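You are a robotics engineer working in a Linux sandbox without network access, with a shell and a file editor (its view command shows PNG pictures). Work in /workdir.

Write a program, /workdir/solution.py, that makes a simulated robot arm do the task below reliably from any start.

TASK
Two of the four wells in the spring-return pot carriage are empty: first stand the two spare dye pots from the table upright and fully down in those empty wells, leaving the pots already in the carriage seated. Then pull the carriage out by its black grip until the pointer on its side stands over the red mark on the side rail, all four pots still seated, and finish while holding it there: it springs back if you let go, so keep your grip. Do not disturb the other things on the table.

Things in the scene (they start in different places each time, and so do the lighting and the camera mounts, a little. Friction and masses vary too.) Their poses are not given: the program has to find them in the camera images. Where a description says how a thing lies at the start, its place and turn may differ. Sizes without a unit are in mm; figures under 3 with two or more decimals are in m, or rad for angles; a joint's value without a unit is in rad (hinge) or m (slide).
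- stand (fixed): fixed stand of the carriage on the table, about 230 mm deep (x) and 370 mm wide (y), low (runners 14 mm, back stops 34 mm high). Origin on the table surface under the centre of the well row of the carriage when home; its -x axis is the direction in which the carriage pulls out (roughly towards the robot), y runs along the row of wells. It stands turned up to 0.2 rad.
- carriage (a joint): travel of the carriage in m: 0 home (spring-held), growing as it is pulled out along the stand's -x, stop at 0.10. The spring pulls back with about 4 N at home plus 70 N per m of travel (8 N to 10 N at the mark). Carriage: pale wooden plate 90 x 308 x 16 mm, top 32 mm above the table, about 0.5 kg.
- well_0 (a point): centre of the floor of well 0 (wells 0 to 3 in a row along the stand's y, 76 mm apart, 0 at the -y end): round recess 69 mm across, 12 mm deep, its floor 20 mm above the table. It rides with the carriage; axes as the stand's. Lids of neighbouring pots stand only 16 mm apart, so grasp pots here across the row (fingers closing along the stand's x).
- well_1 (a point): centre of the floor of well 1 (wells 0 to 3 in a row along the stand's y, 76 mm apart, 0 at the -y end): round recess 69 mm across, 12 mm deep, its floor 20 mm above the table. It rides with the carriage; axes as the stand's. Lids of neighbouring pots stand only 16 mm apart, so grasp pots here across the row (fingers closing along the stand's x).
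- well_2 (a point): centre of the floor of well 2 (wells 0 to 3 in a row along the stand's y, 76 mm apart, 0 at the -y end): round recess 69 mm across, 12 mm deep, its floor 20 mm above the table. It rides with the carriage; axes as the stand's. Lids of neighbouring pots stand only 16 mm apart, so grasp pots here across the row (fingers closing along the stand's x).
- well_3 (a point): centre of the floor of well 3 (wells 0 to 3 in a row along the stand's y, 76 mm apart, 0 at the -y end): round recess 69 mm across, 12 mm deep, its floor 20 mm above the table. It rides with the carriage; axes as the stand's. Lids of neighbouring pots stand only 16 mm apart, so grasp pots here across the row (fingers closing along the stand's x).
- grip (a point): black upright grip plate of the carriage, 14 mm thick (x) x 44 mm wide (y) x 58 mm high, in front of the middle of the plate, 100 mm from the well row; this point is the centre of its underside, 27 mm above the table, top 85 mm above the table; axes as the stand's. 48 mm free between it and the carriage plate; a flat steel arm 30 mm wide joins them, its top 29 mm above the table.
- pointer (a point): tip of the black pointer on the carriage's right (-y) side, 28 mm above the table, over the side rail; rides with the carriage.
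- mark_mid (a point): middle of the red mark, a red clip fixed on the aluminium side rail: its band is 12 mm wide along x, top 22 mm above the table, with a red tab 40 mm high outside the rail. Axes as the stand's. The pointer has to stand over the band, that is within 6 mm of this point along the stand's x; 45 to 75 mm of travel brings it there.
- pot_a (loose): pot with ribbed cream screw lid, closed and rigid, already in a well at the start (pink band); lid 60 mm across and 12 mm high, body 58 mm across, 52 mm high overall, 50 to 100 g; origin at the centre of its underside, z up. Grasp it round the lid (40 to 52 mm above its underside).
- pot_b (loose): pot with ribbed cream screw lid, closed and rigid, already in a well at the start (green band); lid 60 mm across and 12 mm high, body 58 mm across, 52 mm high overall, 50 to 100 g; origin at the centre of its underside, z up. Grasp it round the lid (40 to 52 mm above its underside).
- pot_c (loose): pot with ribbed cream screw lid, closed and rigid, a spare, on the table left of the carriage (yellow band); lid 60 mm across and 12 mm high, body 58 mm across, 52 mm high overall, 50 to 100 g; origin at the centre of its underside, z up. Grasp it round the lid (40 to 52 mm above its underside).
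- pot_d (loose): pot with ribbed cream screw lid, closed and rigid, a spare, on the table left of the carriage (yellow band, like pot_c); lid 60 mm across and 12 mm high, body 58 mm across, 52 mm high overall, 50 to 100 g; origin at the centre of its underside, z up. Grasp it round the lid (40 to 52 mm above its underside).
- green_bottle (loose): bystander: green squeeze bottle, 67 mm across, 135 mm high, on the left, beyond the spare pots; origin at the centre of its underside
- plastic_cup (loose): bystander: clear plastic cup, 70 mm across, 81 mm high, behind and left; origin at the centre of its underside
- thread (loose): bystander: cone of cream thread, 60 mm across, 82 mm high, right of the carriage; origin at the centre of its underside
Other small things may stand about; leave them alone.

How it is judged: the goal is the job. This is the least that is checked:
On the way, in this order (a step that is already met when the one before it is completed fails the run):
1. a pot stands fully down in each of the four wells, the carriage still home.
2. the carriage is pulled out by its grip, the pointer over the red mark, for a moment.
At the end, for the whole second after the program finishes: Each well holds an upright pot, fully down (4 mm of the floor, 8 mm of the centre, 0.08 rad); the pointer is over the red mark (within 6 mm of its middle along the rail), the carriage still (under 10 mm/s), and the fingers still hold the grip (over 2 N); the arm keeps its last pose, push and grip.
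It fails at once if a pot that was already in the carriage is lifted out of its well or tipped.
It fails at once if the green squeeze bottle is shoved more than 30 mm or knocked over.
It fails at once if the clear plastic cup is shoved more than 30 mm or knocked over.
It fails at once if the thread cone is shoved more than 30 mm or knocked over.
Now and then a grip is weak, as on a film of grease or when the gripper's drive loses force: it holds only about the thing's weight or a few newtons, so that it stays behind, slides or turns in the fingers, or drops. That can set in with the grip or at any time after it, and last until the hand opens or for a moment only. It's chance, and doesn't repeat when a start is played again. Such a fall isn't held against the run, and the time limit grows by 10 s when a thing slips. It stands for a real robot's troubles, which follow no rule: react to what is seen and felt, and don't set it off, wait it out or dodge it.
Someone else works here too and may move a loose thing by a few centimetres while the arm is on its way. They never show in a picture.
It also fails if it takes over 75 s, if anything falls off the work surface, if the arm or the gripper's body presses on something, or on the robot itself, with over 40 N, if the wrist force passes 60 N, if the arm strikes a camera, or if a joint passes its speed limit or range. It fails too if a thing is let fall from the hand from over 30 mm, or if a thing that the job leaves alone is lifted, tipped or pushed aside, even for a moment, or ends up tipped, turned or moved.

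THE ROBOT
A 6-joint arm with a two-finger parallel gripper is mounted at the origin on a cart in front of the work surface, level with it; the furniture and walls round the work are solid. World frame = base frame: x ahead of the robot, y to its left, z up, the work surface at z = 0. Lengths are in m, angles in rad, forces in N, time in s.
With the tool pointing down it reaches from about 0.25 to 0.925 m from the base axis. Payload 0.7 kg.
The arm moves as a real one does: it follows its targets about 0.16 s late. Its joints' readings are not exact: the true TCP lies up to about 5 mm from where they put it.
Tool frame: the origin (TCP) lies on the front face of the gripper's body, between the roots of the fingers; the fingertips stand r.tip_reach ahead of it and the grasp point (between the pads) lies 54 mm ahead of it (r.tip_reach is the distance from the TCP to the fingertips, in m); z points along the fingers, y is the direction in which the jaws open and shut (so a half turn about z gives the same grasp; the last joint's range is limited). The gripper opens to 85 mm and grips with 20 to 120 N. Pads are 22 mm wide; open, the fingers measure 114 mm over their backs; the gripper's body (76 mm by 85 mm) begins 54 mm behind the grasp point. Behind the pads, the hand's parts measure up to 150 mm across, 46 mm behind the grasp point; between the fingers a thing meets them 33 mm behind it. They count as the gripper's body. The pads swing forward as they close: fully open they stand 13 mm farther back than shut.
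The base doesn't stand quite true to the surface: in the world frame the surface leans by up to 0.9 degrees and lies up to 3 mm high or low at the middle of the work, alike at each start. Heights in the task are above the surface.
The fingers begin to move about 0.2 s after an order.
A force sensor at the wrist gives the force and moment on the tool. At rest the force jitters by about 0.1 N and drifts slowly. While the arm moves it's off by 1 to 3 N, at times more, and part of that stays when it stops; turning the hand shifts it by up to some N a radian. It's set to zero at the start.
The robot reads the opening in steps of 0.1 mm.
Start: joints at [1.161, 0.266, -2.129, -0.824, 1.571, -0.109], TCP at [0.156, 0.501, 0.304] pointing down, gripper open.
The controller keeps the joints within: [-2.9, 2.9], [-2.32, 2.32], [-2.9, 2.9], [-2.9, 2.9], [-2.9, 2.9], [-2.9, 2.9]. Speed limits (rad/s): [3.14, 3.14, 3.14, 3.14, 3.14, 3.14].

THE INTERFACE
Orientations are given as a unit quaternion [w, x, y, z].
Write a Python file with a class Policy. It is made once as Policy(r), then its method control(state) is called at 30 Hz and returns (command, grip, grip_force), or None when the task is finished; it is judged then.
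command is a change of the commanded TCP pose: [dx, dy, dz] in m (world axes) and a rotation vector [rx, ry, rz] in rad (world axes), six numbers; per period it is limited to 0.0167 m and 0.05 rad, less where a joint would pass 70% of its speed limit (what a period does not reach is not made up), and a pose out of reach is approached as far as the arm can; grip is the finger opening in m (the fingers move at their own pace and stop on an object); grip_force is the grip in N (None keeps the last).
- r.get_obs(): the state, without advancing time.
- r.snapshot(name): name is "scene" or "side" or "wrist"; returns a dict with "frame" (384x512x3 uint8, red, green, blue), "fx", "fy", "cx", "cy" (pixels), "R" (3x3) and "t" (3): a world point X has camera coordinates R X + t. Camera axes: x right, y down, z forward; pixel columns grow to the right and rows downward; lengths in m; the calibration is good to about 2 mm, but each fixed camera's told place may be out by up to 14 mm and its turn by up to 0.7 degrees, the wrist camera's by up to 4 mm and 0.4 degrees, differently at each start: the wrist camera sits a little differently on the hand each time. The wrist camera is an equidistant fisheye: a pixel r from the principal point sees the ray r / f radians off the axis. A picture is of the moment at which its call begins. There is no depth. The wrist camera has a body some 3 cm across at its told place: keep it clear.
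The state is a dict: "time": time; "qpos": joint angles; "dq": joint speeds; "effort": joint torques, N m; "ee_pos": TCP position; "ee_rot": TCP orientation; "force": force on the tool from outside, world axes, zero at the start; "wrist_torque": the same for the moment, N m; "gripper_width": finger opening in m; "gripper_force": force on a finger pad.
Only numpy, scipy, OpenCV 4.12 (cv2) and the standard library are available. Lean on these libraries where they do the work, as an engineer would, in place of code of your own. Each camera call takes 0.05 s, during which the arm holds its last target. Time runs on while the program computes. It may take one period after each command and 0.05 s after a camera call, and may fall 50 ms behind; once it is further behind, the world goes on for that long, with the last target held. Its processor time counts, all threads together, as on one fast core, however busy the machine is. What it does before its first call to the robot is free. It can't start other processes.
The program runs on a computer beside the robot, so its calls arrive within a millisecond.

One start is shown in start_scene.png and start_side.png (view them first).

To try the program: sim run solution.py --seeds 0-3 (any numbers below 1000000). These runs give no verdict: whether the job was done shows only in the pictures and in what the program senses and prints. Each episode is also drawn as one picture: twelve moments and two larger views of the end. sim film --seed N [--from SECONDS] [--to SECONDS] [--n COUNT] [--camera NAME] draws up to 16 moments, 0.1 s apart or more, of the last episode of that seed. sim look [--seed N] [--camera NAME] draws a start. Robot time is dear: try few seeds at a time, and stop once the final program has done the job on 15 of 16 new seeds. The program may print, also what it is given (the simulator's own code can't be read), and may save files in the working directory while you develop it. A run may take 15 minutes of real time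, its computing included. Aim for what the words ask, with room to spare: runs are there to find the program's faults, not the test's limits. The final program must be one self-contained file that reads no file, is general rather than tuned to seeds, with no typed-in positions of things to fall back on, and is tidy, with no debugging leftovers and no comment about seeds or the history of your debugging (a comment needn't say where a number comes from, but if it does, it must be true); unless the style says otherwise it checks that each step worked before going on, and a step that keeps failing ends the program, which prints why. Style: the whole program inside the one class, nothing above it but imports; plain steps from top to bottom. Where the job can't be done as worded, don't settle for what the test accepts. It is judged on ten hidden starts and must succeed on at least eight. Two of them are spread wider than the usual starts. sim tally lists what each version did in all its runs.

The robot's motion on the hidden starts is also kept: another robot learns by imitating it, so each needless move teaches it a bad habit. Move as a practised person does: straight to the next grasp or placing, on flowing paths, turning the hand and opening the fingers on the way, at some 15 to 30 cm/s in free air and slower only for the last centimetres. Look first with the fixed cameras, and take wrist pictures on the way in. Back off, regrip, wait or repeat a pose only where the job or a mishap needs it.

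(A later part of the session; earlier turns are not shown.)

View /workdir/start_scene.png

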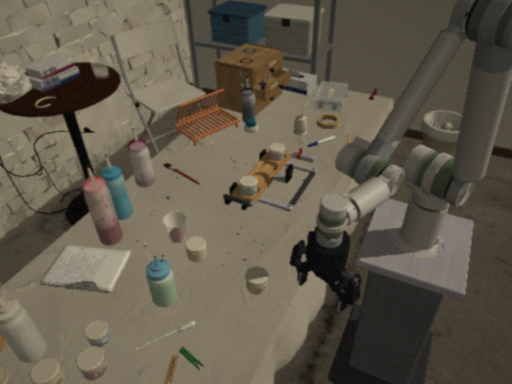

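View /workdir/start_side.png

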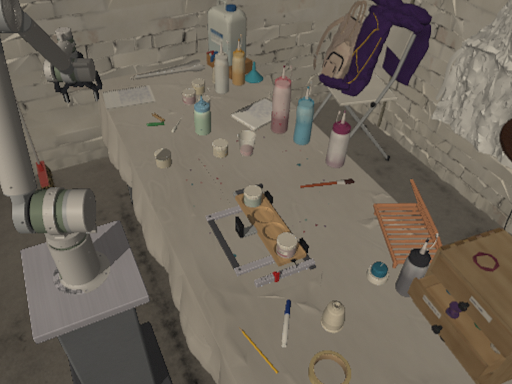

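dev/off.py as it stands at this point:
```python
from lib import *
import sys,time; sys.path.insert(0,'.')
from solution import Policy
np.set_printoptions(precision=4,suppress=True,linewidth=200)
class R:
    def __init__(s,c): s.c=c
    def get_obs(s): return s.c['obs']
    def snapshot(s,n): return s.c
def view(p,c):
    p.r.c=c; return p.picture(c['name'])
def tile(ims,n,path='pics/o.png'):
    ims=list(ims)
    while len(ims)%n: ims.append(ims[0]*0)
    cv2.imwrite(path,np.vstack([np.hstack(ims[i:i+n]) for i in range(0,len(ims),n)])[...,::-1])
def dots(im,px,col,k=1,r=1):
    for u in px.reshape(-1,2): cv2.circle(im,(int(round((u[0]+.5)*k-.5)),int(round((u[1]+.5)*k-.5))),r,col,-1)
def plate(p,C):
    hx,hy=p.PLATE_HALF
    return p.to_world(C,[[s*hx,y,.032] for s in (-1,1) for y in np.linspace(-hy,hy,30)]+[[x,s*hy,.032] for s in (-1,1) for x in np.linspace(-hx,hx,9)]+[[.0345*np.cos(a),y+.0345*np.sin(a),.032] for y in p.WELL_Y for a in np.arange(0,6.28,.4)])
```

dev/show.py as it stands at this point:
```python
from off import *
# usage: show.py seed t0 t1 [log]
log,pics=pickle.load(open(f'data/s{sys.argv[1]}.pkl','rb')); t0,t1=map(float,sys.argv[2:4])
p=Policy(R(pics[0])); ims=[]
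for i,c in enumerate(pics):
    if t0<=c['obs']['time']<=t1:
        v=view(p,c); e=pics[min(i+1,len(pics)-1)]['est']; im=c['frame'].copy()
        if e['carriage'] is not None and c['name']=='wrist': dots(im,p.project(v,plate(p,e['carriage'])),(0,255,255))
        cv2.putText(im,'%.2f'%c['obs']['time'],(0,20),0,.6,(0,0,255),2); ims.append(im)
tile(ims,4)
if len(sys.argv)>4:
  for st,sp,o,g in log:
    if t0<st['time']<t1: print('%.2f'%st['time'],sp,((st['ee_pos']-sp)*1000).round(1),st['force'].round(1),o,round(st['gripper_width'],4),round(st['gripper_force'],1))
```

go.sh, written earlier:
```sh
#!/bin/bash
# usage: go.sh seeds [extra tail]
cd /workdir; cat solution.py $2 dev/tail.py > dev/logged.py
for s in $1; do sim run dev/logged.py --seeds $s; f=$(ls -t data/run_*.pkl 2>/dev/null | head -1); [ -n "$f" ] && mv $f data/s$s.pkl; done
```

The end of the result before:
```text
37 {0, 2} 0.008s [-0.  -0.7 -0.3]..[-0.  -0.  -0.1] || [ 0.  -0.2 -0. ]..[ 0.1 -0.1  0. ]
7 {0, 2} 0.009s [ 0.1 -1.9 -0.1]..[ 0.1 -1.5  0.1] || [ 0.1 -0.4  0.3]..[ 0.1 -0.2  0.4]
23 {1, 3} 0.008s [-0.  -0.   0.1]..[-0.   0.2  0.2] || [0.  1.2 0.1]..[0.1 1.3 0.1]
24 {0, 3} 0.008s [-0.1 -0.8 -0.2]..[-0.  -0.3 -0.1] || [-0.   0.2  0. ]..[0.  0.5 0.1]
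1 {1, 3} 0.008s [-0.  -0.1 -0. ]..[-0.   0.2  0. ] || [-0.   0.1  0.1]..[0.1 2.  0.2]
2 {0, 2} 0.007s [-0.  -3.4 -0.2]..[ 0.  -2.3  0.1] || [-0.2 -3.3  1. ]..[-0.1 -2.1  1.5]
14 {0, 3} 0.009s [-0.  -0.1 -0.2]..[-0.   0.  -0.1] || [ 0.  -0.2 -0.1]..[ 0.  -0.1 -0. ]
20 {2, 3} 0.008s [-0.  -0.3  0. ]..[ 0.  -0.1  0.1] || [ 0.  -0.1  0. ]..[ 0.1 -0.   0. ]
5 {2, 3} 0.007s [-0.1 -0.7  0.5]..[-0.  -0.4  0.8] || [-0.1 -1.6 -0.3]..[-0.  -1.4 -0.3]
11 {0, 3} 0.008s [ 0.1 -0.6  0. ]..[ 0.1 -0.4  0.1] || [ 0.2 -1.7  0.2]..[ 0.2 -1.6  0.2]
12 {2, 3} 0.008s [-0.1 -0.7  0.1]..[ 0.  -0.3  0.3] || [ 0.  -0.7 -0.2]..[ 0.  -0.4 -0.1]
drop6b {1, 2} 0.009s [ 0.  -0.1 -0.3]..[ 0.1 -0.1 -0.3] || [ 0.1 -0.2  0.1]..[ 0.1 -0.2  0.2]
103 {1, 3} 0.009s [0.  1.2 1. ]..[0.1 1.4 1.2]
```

```bash
cd /workdir && cat > dev/t20.py <<'EOF'
from off import *
name=sys.argv[1]; f=eval(sys.argv[2]); t0,t1=map(float,sys.argv[3:5])
log,pics=pickle.load(open(f'data/s{name}.pkl','rb')); p=Policy(R(pics[0])); p.spares=[]; p.cup=p.bottle=np.zeros(3); p.filled=f; p.carriage=None; ims=[]
for c in pics:
    if not t0<c['obs']['time']<t1 or c['name']!='wrist': continue
    v=view(p,c)
    if p.carriage is None: p.carriage=c['est']['carriage']
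    p.fit_carriage(v); l,pl=p.plate_edges[-1]; m=p.misses(p.carriage,l,pl)*1000*np.sign(pl[:,:3]@p.carriage[:3,1])
    print('%.2f'%c['obs']['time'],p.carriage[:3,3],'ends',m[abs(l[:,1])==.154].round(1),'wells',m[(l[:,0]==0)&(abs(l[:,1])<.15)][::10].round(1))
    im=cv2.resize(c['frame'],None,fx=2,fy=2,interpolation=cv2.INTER_CUBIC); dots(im,p.project(v,plate(p,p.carriage)),(0,255,255),2,2); ims.append(im[:,200:824])
tile(ims,3)
EOF
python3 dev/t20.py 2 '{0,2}' 5.5 8
```

View /workdir/pics/o.png

```text
5.72 [ 0.5413 -0.0499 -0.0031] ends [-0.4 -0.4  0.   0.   0.  -0.  -0.  -0.3  0.2  0.2  0.1  0.1  0.1  0.1  0.1  0.1  0.   0.   0.3  0.7  0.7] wells [-0.1]
6.03 [ 0.5407 -0.0496 -0.0023] ends [-1.2  2.8 -2.7  2.1  1.6  1.6  0.3  0.3  0.3  0.3  0.3  0.3  0.5  0.3  0.3  0.3  1.   1.5  1. ] wells [-2.1]
6.35 [ 0.5408 -0.0501 -0.0024] ends [2.3 0.8] wells [-0.5]
6.67 [ 0.5413 -0.0483 -0.003 ] ends [2.  1.5 1.8 2.  2.  2.  1.  1. ] wells [0.1]
7.65 [ 0.5417 -0.0479 -0.0037] ends [1.3 1.3 1.4 0.6 0.6] wells []
7.97 [ 0.5421 -0.0472 -0.0035] ends [ 0.6  0.6  0.7 -0.1 -0.1] wells []
```

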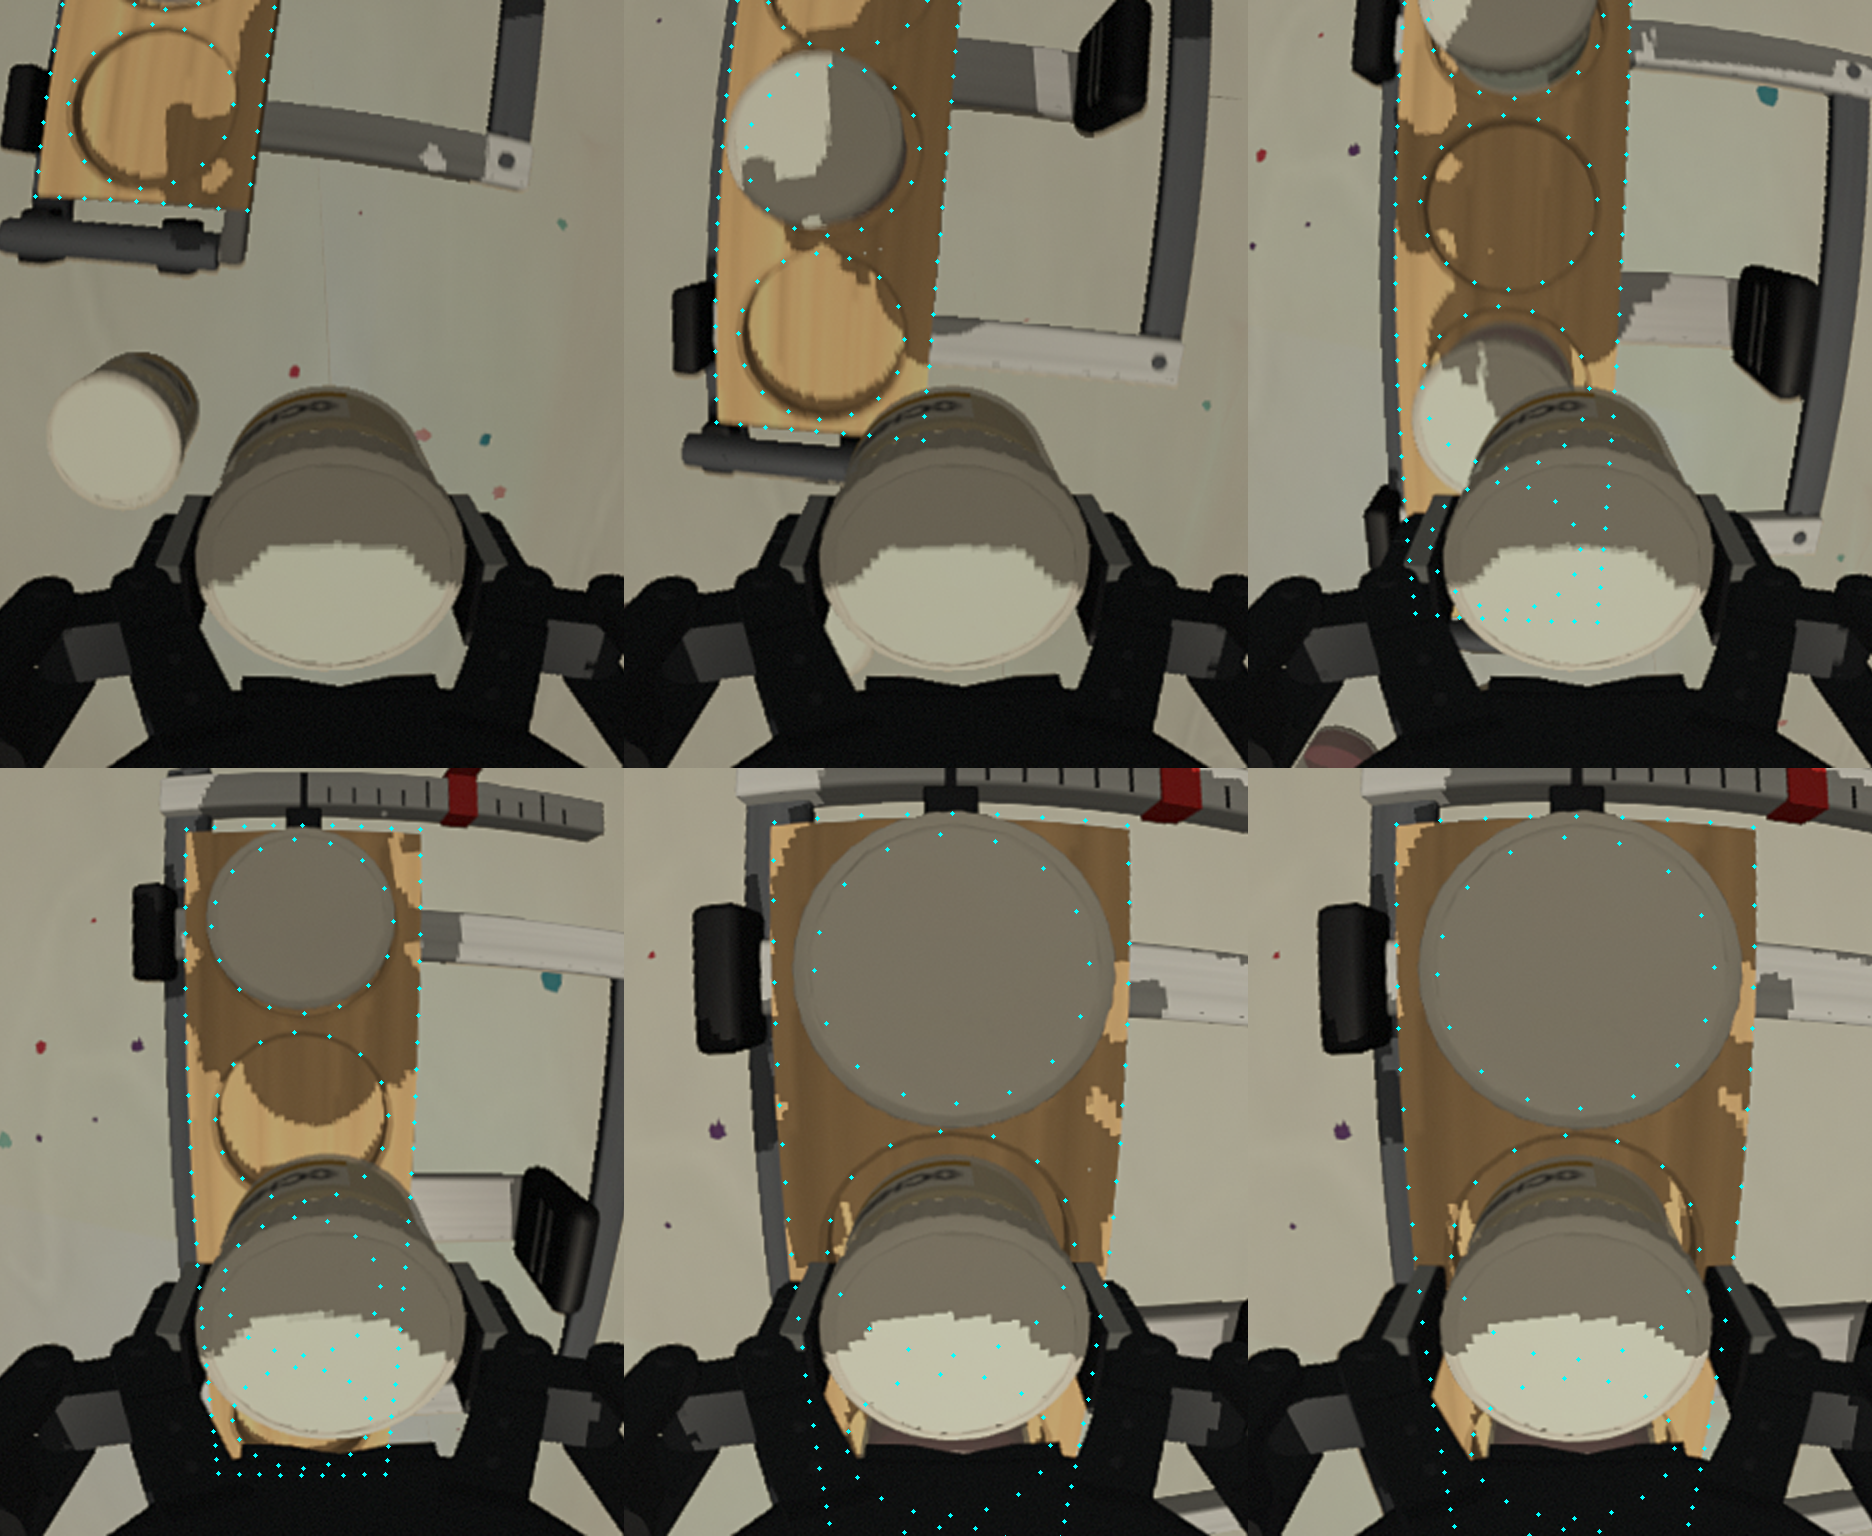

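```bash
cd /workdir && cat > dev/d4.py <<'EOF'

_Real = Policy
class Policy(_Real):
    def is_seated(s, pot, well):
        if np.linalg.norm(pot[:3, 3] - s.seat(well)) < .03: print('seat', well, round(s.now(), 2), (s.to_local(s.carriage, pot[:3, 3]) - s.to_local(s.carriage, s.seat(well))) * 1000)
        return super().is_seated(pot, well)
    def to_go(s):
        g = super().to_go(); print('to go', round(s.now(), 2), round(g, 4)); return g
EOF
dev/go.sh "103 26" dev/d4.py; python3 dev/t20.py 26 '{0,1}' 4.5 8.5
```

View /workdir/pics/o.png

```text
seed 103: ran (18.0 s, 0.57 s of it while the program computed)
  peaks (forces smoothed over 0.04 s; joint_speed as a share of its limit): {'wrist_N': 13.22, 'joint_speed': 0.29}; upsets: ['pot_c was moved 18 mm at 2.4 s']
  printed:
    seat 0 7.37 [ 0.3458 -0.3796  1.8487]
    seat 0 7.68 [ 0.884  -0.4503  1.4664]
    seat 0 7.68 [ 0.884  -0.4503  1.4664]
    seat 2 13.23 [0.1117 0.1758 1.5043]
    seat 2 13.55 [0.8965 0.344  1.1259]
    seat 2 13.55 [0.8965 0.344  1.1259]
    Stopped: could not hold the carriage at the mark
seed 103 drawn, picture: /workdir/pics/film_34_103.png
1 run
seed 26: ran (23.7 s, 0.6 s of it while the program computed)
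  peaks (forces smoothed over 0.04 s; joint_speed as a share of its limit): {'wrist_N': 19.19, 'joint_speed': 0.33}
  printed:
    seat 2 10.15 [ 0.9708 -1.8298  1.4893]
    seat 2 10.47 [ 1.3577 -1.2061  1.2923]
    seat 2 10.47 [ 1.3577 -1.2061  1.2923]
    seat 3 18.2 [0.684  1.7728 0.1016]
    seat 3 18.52 [ 1.0243  1.8367 -0.1288]
    seat 3 18.52 [ 1.0243  1.8367 -0.1288]
    to go 20.75 0.0682
    to go 22.3 0.0001
seed 26 drawn, picture: /workdir/pics/film_35_26.png
1 run
Traceback (most recent call last):
  File "/workdir/dev/t20.py", line 8, in <module>
    p.fit_carriage(v); l,pl=p.plate_edges[-1]; m=p.misses(p.carriage,l,pl)*1000*np.sign(pl[:,:3]@p.carriage[:3,1])
                            ~~~~~~~~~~~~~^^^^
IndexError: list index out of range
```

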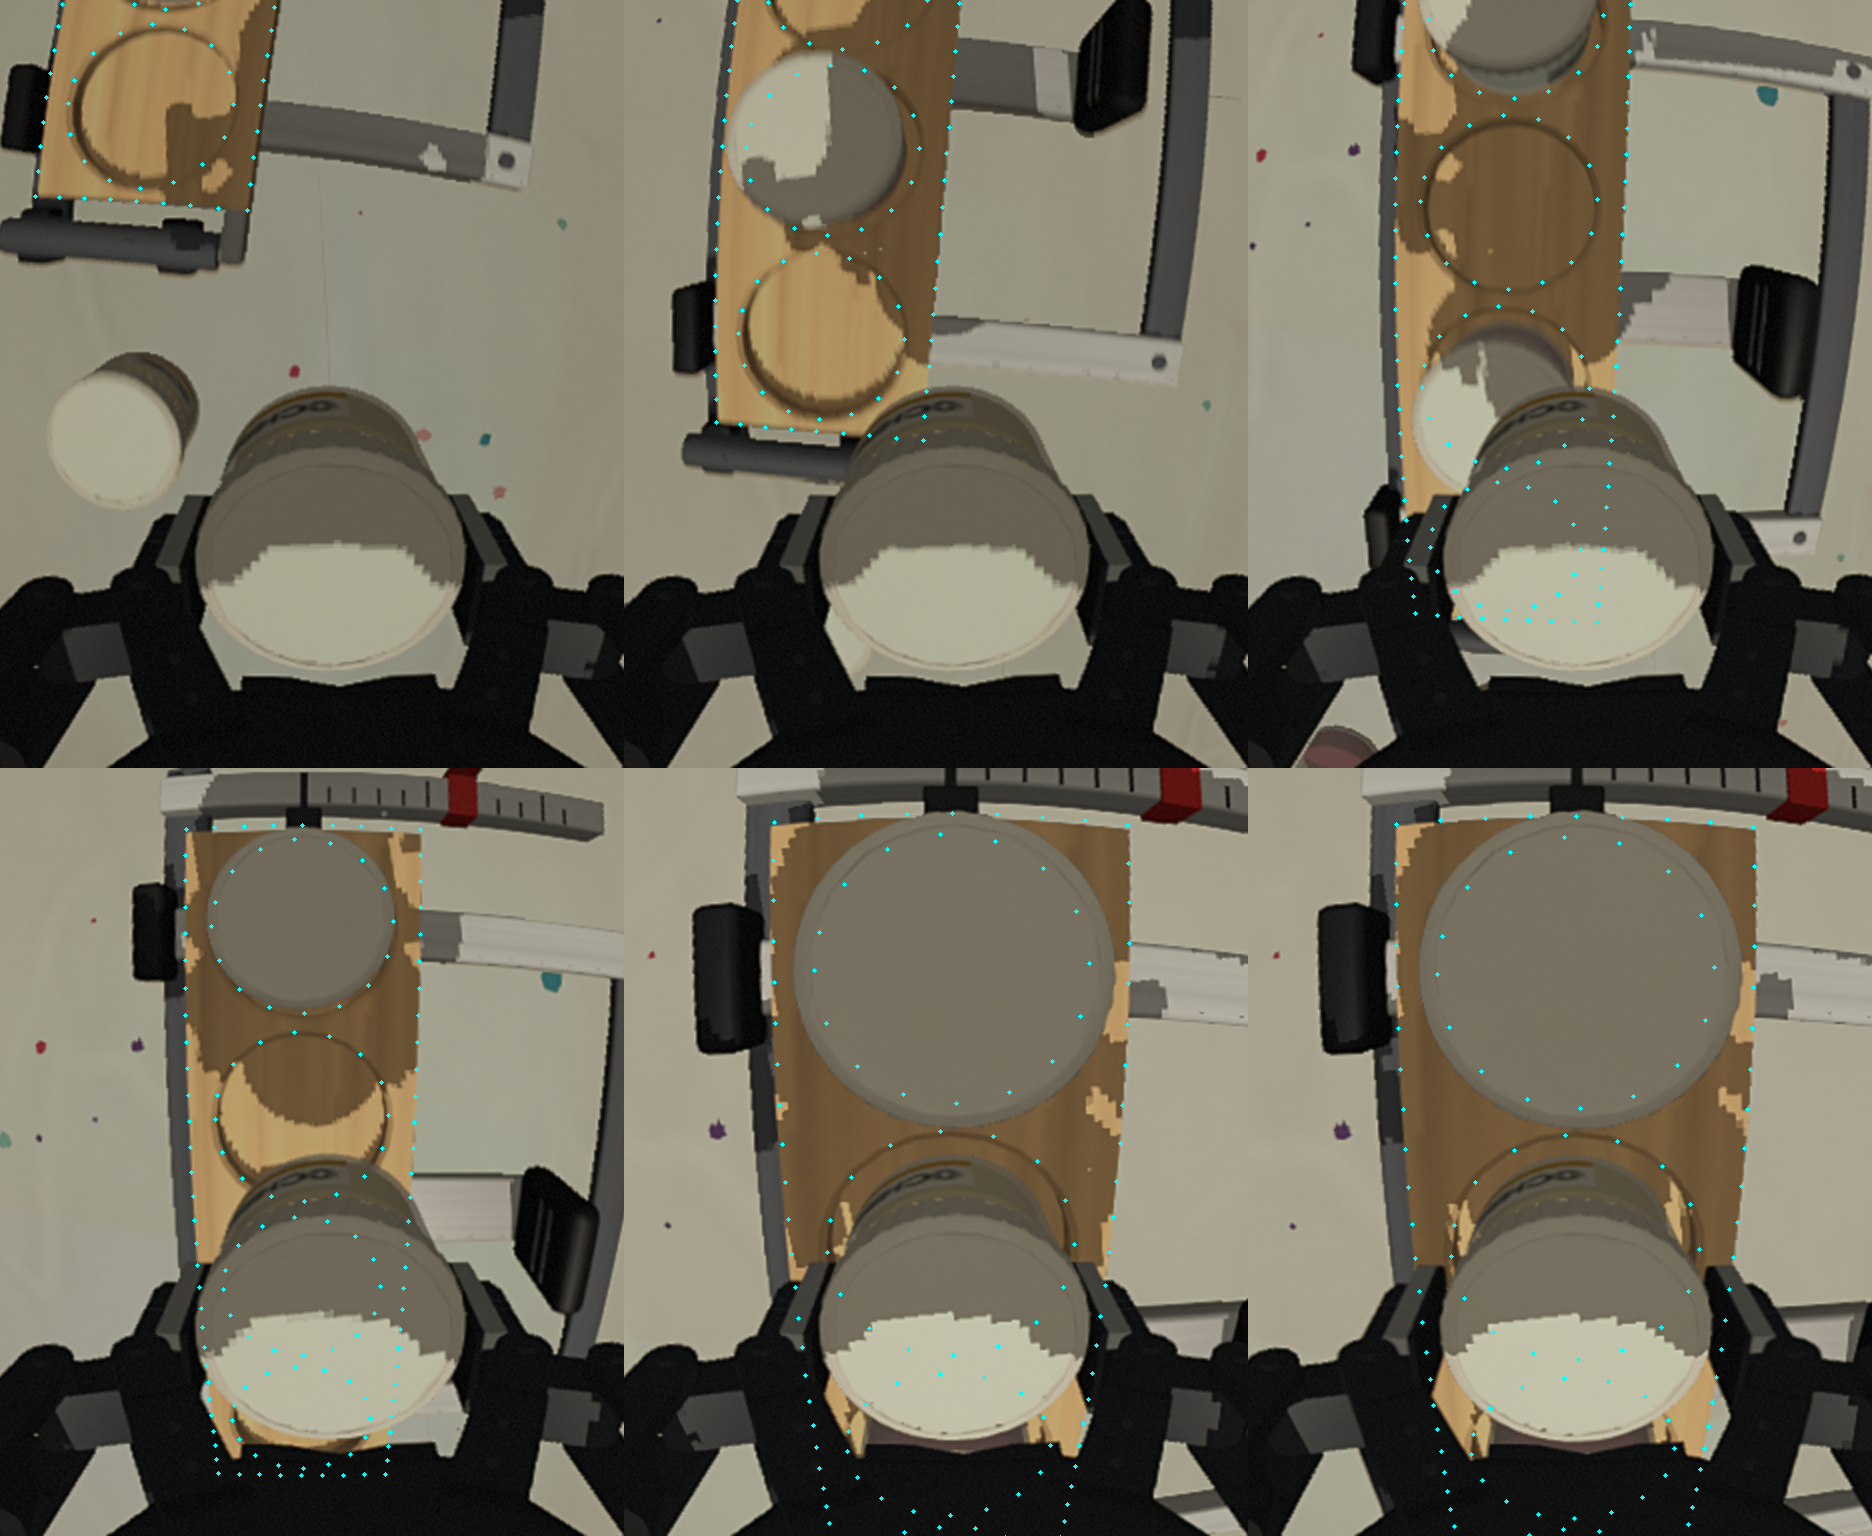

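```bash
cd /workdir && cat > dev/t21.py <<'EOF'
from off import *
for name in sys.argv[1:]:
  log,pics=pickle.load(open(f'data/s{name}.pkl','rb')); p=Policy(R(pics[0])); ims=[]
  for i,c in enumerate(pics[:-1]):
    if c['name']!='wrist': continue
    v=view(p,c)
    if p.hand()[4]>-.2: continue
    p.carriage=pics[i+1]['est']['carriage']
    xs = np.arange(-0.11, 0.05, 0.00025); line = p.to_world(p.carriage, p.grid(xs, np.array([p.TAB_Y]), 0.033))
    red = p.sample(v, v["log"], line)[:, 0] @ [1, -1, 0]; tab = xs[red > max(0.5, red.max() / 2)]
    print(name,'%.2f'%c['obs']['time'],'max %.2f'%red.max(),tab[[0,-1]] if len(tab) else None,len(tab),p.in_frame(v,line[red.argmax()]),p.project(v,line[red.argmax()]))
    im=cv2.resize(c['frame'][:200,130:380],None,fx=3,fy=3,interpolation=cv2.INTER_CUBIC); dots(im,p.project(v,line[::20])-[130,0],(0,255,255),3,1); ims.append(im)
  if name==sys.argv[1]: tile(ims[:6],3,'pics/o1.png')
EOF
python3 dev/t21.py 103 26 37 23 24; python3 dev/show.py 26 1 10.6
```

View /workdir/pics/o1.png

View /workdir/pics/o.png

```text
103 14.45 max 0.43 None 0 [ True] [[260.0631  21.955 ]]
103 14.77 max 0.46 None 0 [ True] [[222.1762  37.515 ]]
103 14.98 max 0.48 None 0 [ True] [[215.9681  23.0381]]
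103 15.30 max 0.52 [-0.0645 -0.0645] 1 [ True] [[216.0785  19.3203]]
103 15.62 max 0.49 None 0 [ True] [[217.0466  20.9774]]
103 15.77 max 0.53 [-0.0647 -0.0645] 2 [ True] [[215.9792  19.7522]]
103 16.08 max 0.46 None 0 [ True] [[215.0052  17.8771]]
103 16.40 max 0.46 None 0 [ True] [[218.0286  20.2065]]
103 16.55 max 0.46 None 0 [ True] [[219.204   18.6498]]
103 16.60 max 0.52 [-0.0647 -0.0645] 2 [ True] [[217.9498  17.9489]]
26 19.42 max 0.20 None 0 [False] [[250.9296 -34.5732]]
26 19.73 max 1.53 [-0.0727 -0.0642] 35 [ True] [[242.9842  34.4833]]
26 20.05 max 1.60 [-0.0732 -0.0632] 41 [ True] [[228.8349  26.5864]]
26 20.23 max 1.53 [-0.0052  0.0053] 43 [ True] [[225.1667  20.3222]]
26 22.25 max 1.56 [-0.0057  0.0055] 46 [ True] [[133.1404  27.3709]]
26 22.30 max 1.47 [-0.006   0.0058] 48 [ True] [[143.7451  25.7045]]
37 16.58 max 0.18 None 0 [False] [[253.7829 -35.8824]]
37 16.90 max 1.62 [-0.0655 -0.0552] 42 [ True] [[224.0178  40.8039]]
37 17.22 max 1.70 [-0.0657 -0.055 ] 44 [ True] [[205.012   30.3102]]
37 17.37 max 1.54 [-0.0052  0.0053] 43 [ True] [[209.0338  22.0126]]
37 19.32 max 1.60 [-0.0057  0.0058] 47 [ True] [[144.0021  25.3865]]
37 19.37 max 1.68 [-0.0057  0.0058] 47 [ True] [[143.992   25.3832]]
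23 15.24 max 1.60 [-0.0792 -0.0697] 39 [ True] [[270.1346  16.2162]]
23 15.56 max 1.62 [-0.08   -0.0692] 44 [ True] [[230.0255  39.8817]]
23 15.78 max 1.48 [-0.08   -0.0695] 43 [ True] [[234.0606  22.1201]]
23 18.69 max 1.53 [-0.0055  0.0055] 45 [ True] [[231.7595  15.3695]]
23 20.77 max 1.38 [-0.0057  0.0058] 47 [ True] [[136.9582  26.3948]]
23 21.69 max 1.47 [-0.0057  0.0058] 47 [ True] [[132.0683  27.2521]]
23 21.74 max 1.77 [-0.0055  0.0055] 45 [ True] [[132.0649  27.253 ]]
24 36.12 max 1.42 [-0.0607 -0.0512] 39 [ True] [[240.1892  16.2652]]
24 36.44 max 1.41 [-0.0612 -0.0515] 40 [ True] [[202.9521  38.6181]]
24 36.73 max 1.46 [-0.0052  0.0053] 43 [ True] [[205.0457  19.4844]]
24 38.61 max 1.44 [-0.0055  0.006 ] 47 [ True] [[128.8677  25.077 ]]
24 38.66 max 1.46 [-0.0052  0.006 ] 46 [ True] [[138.9233  23.459 ]]
```

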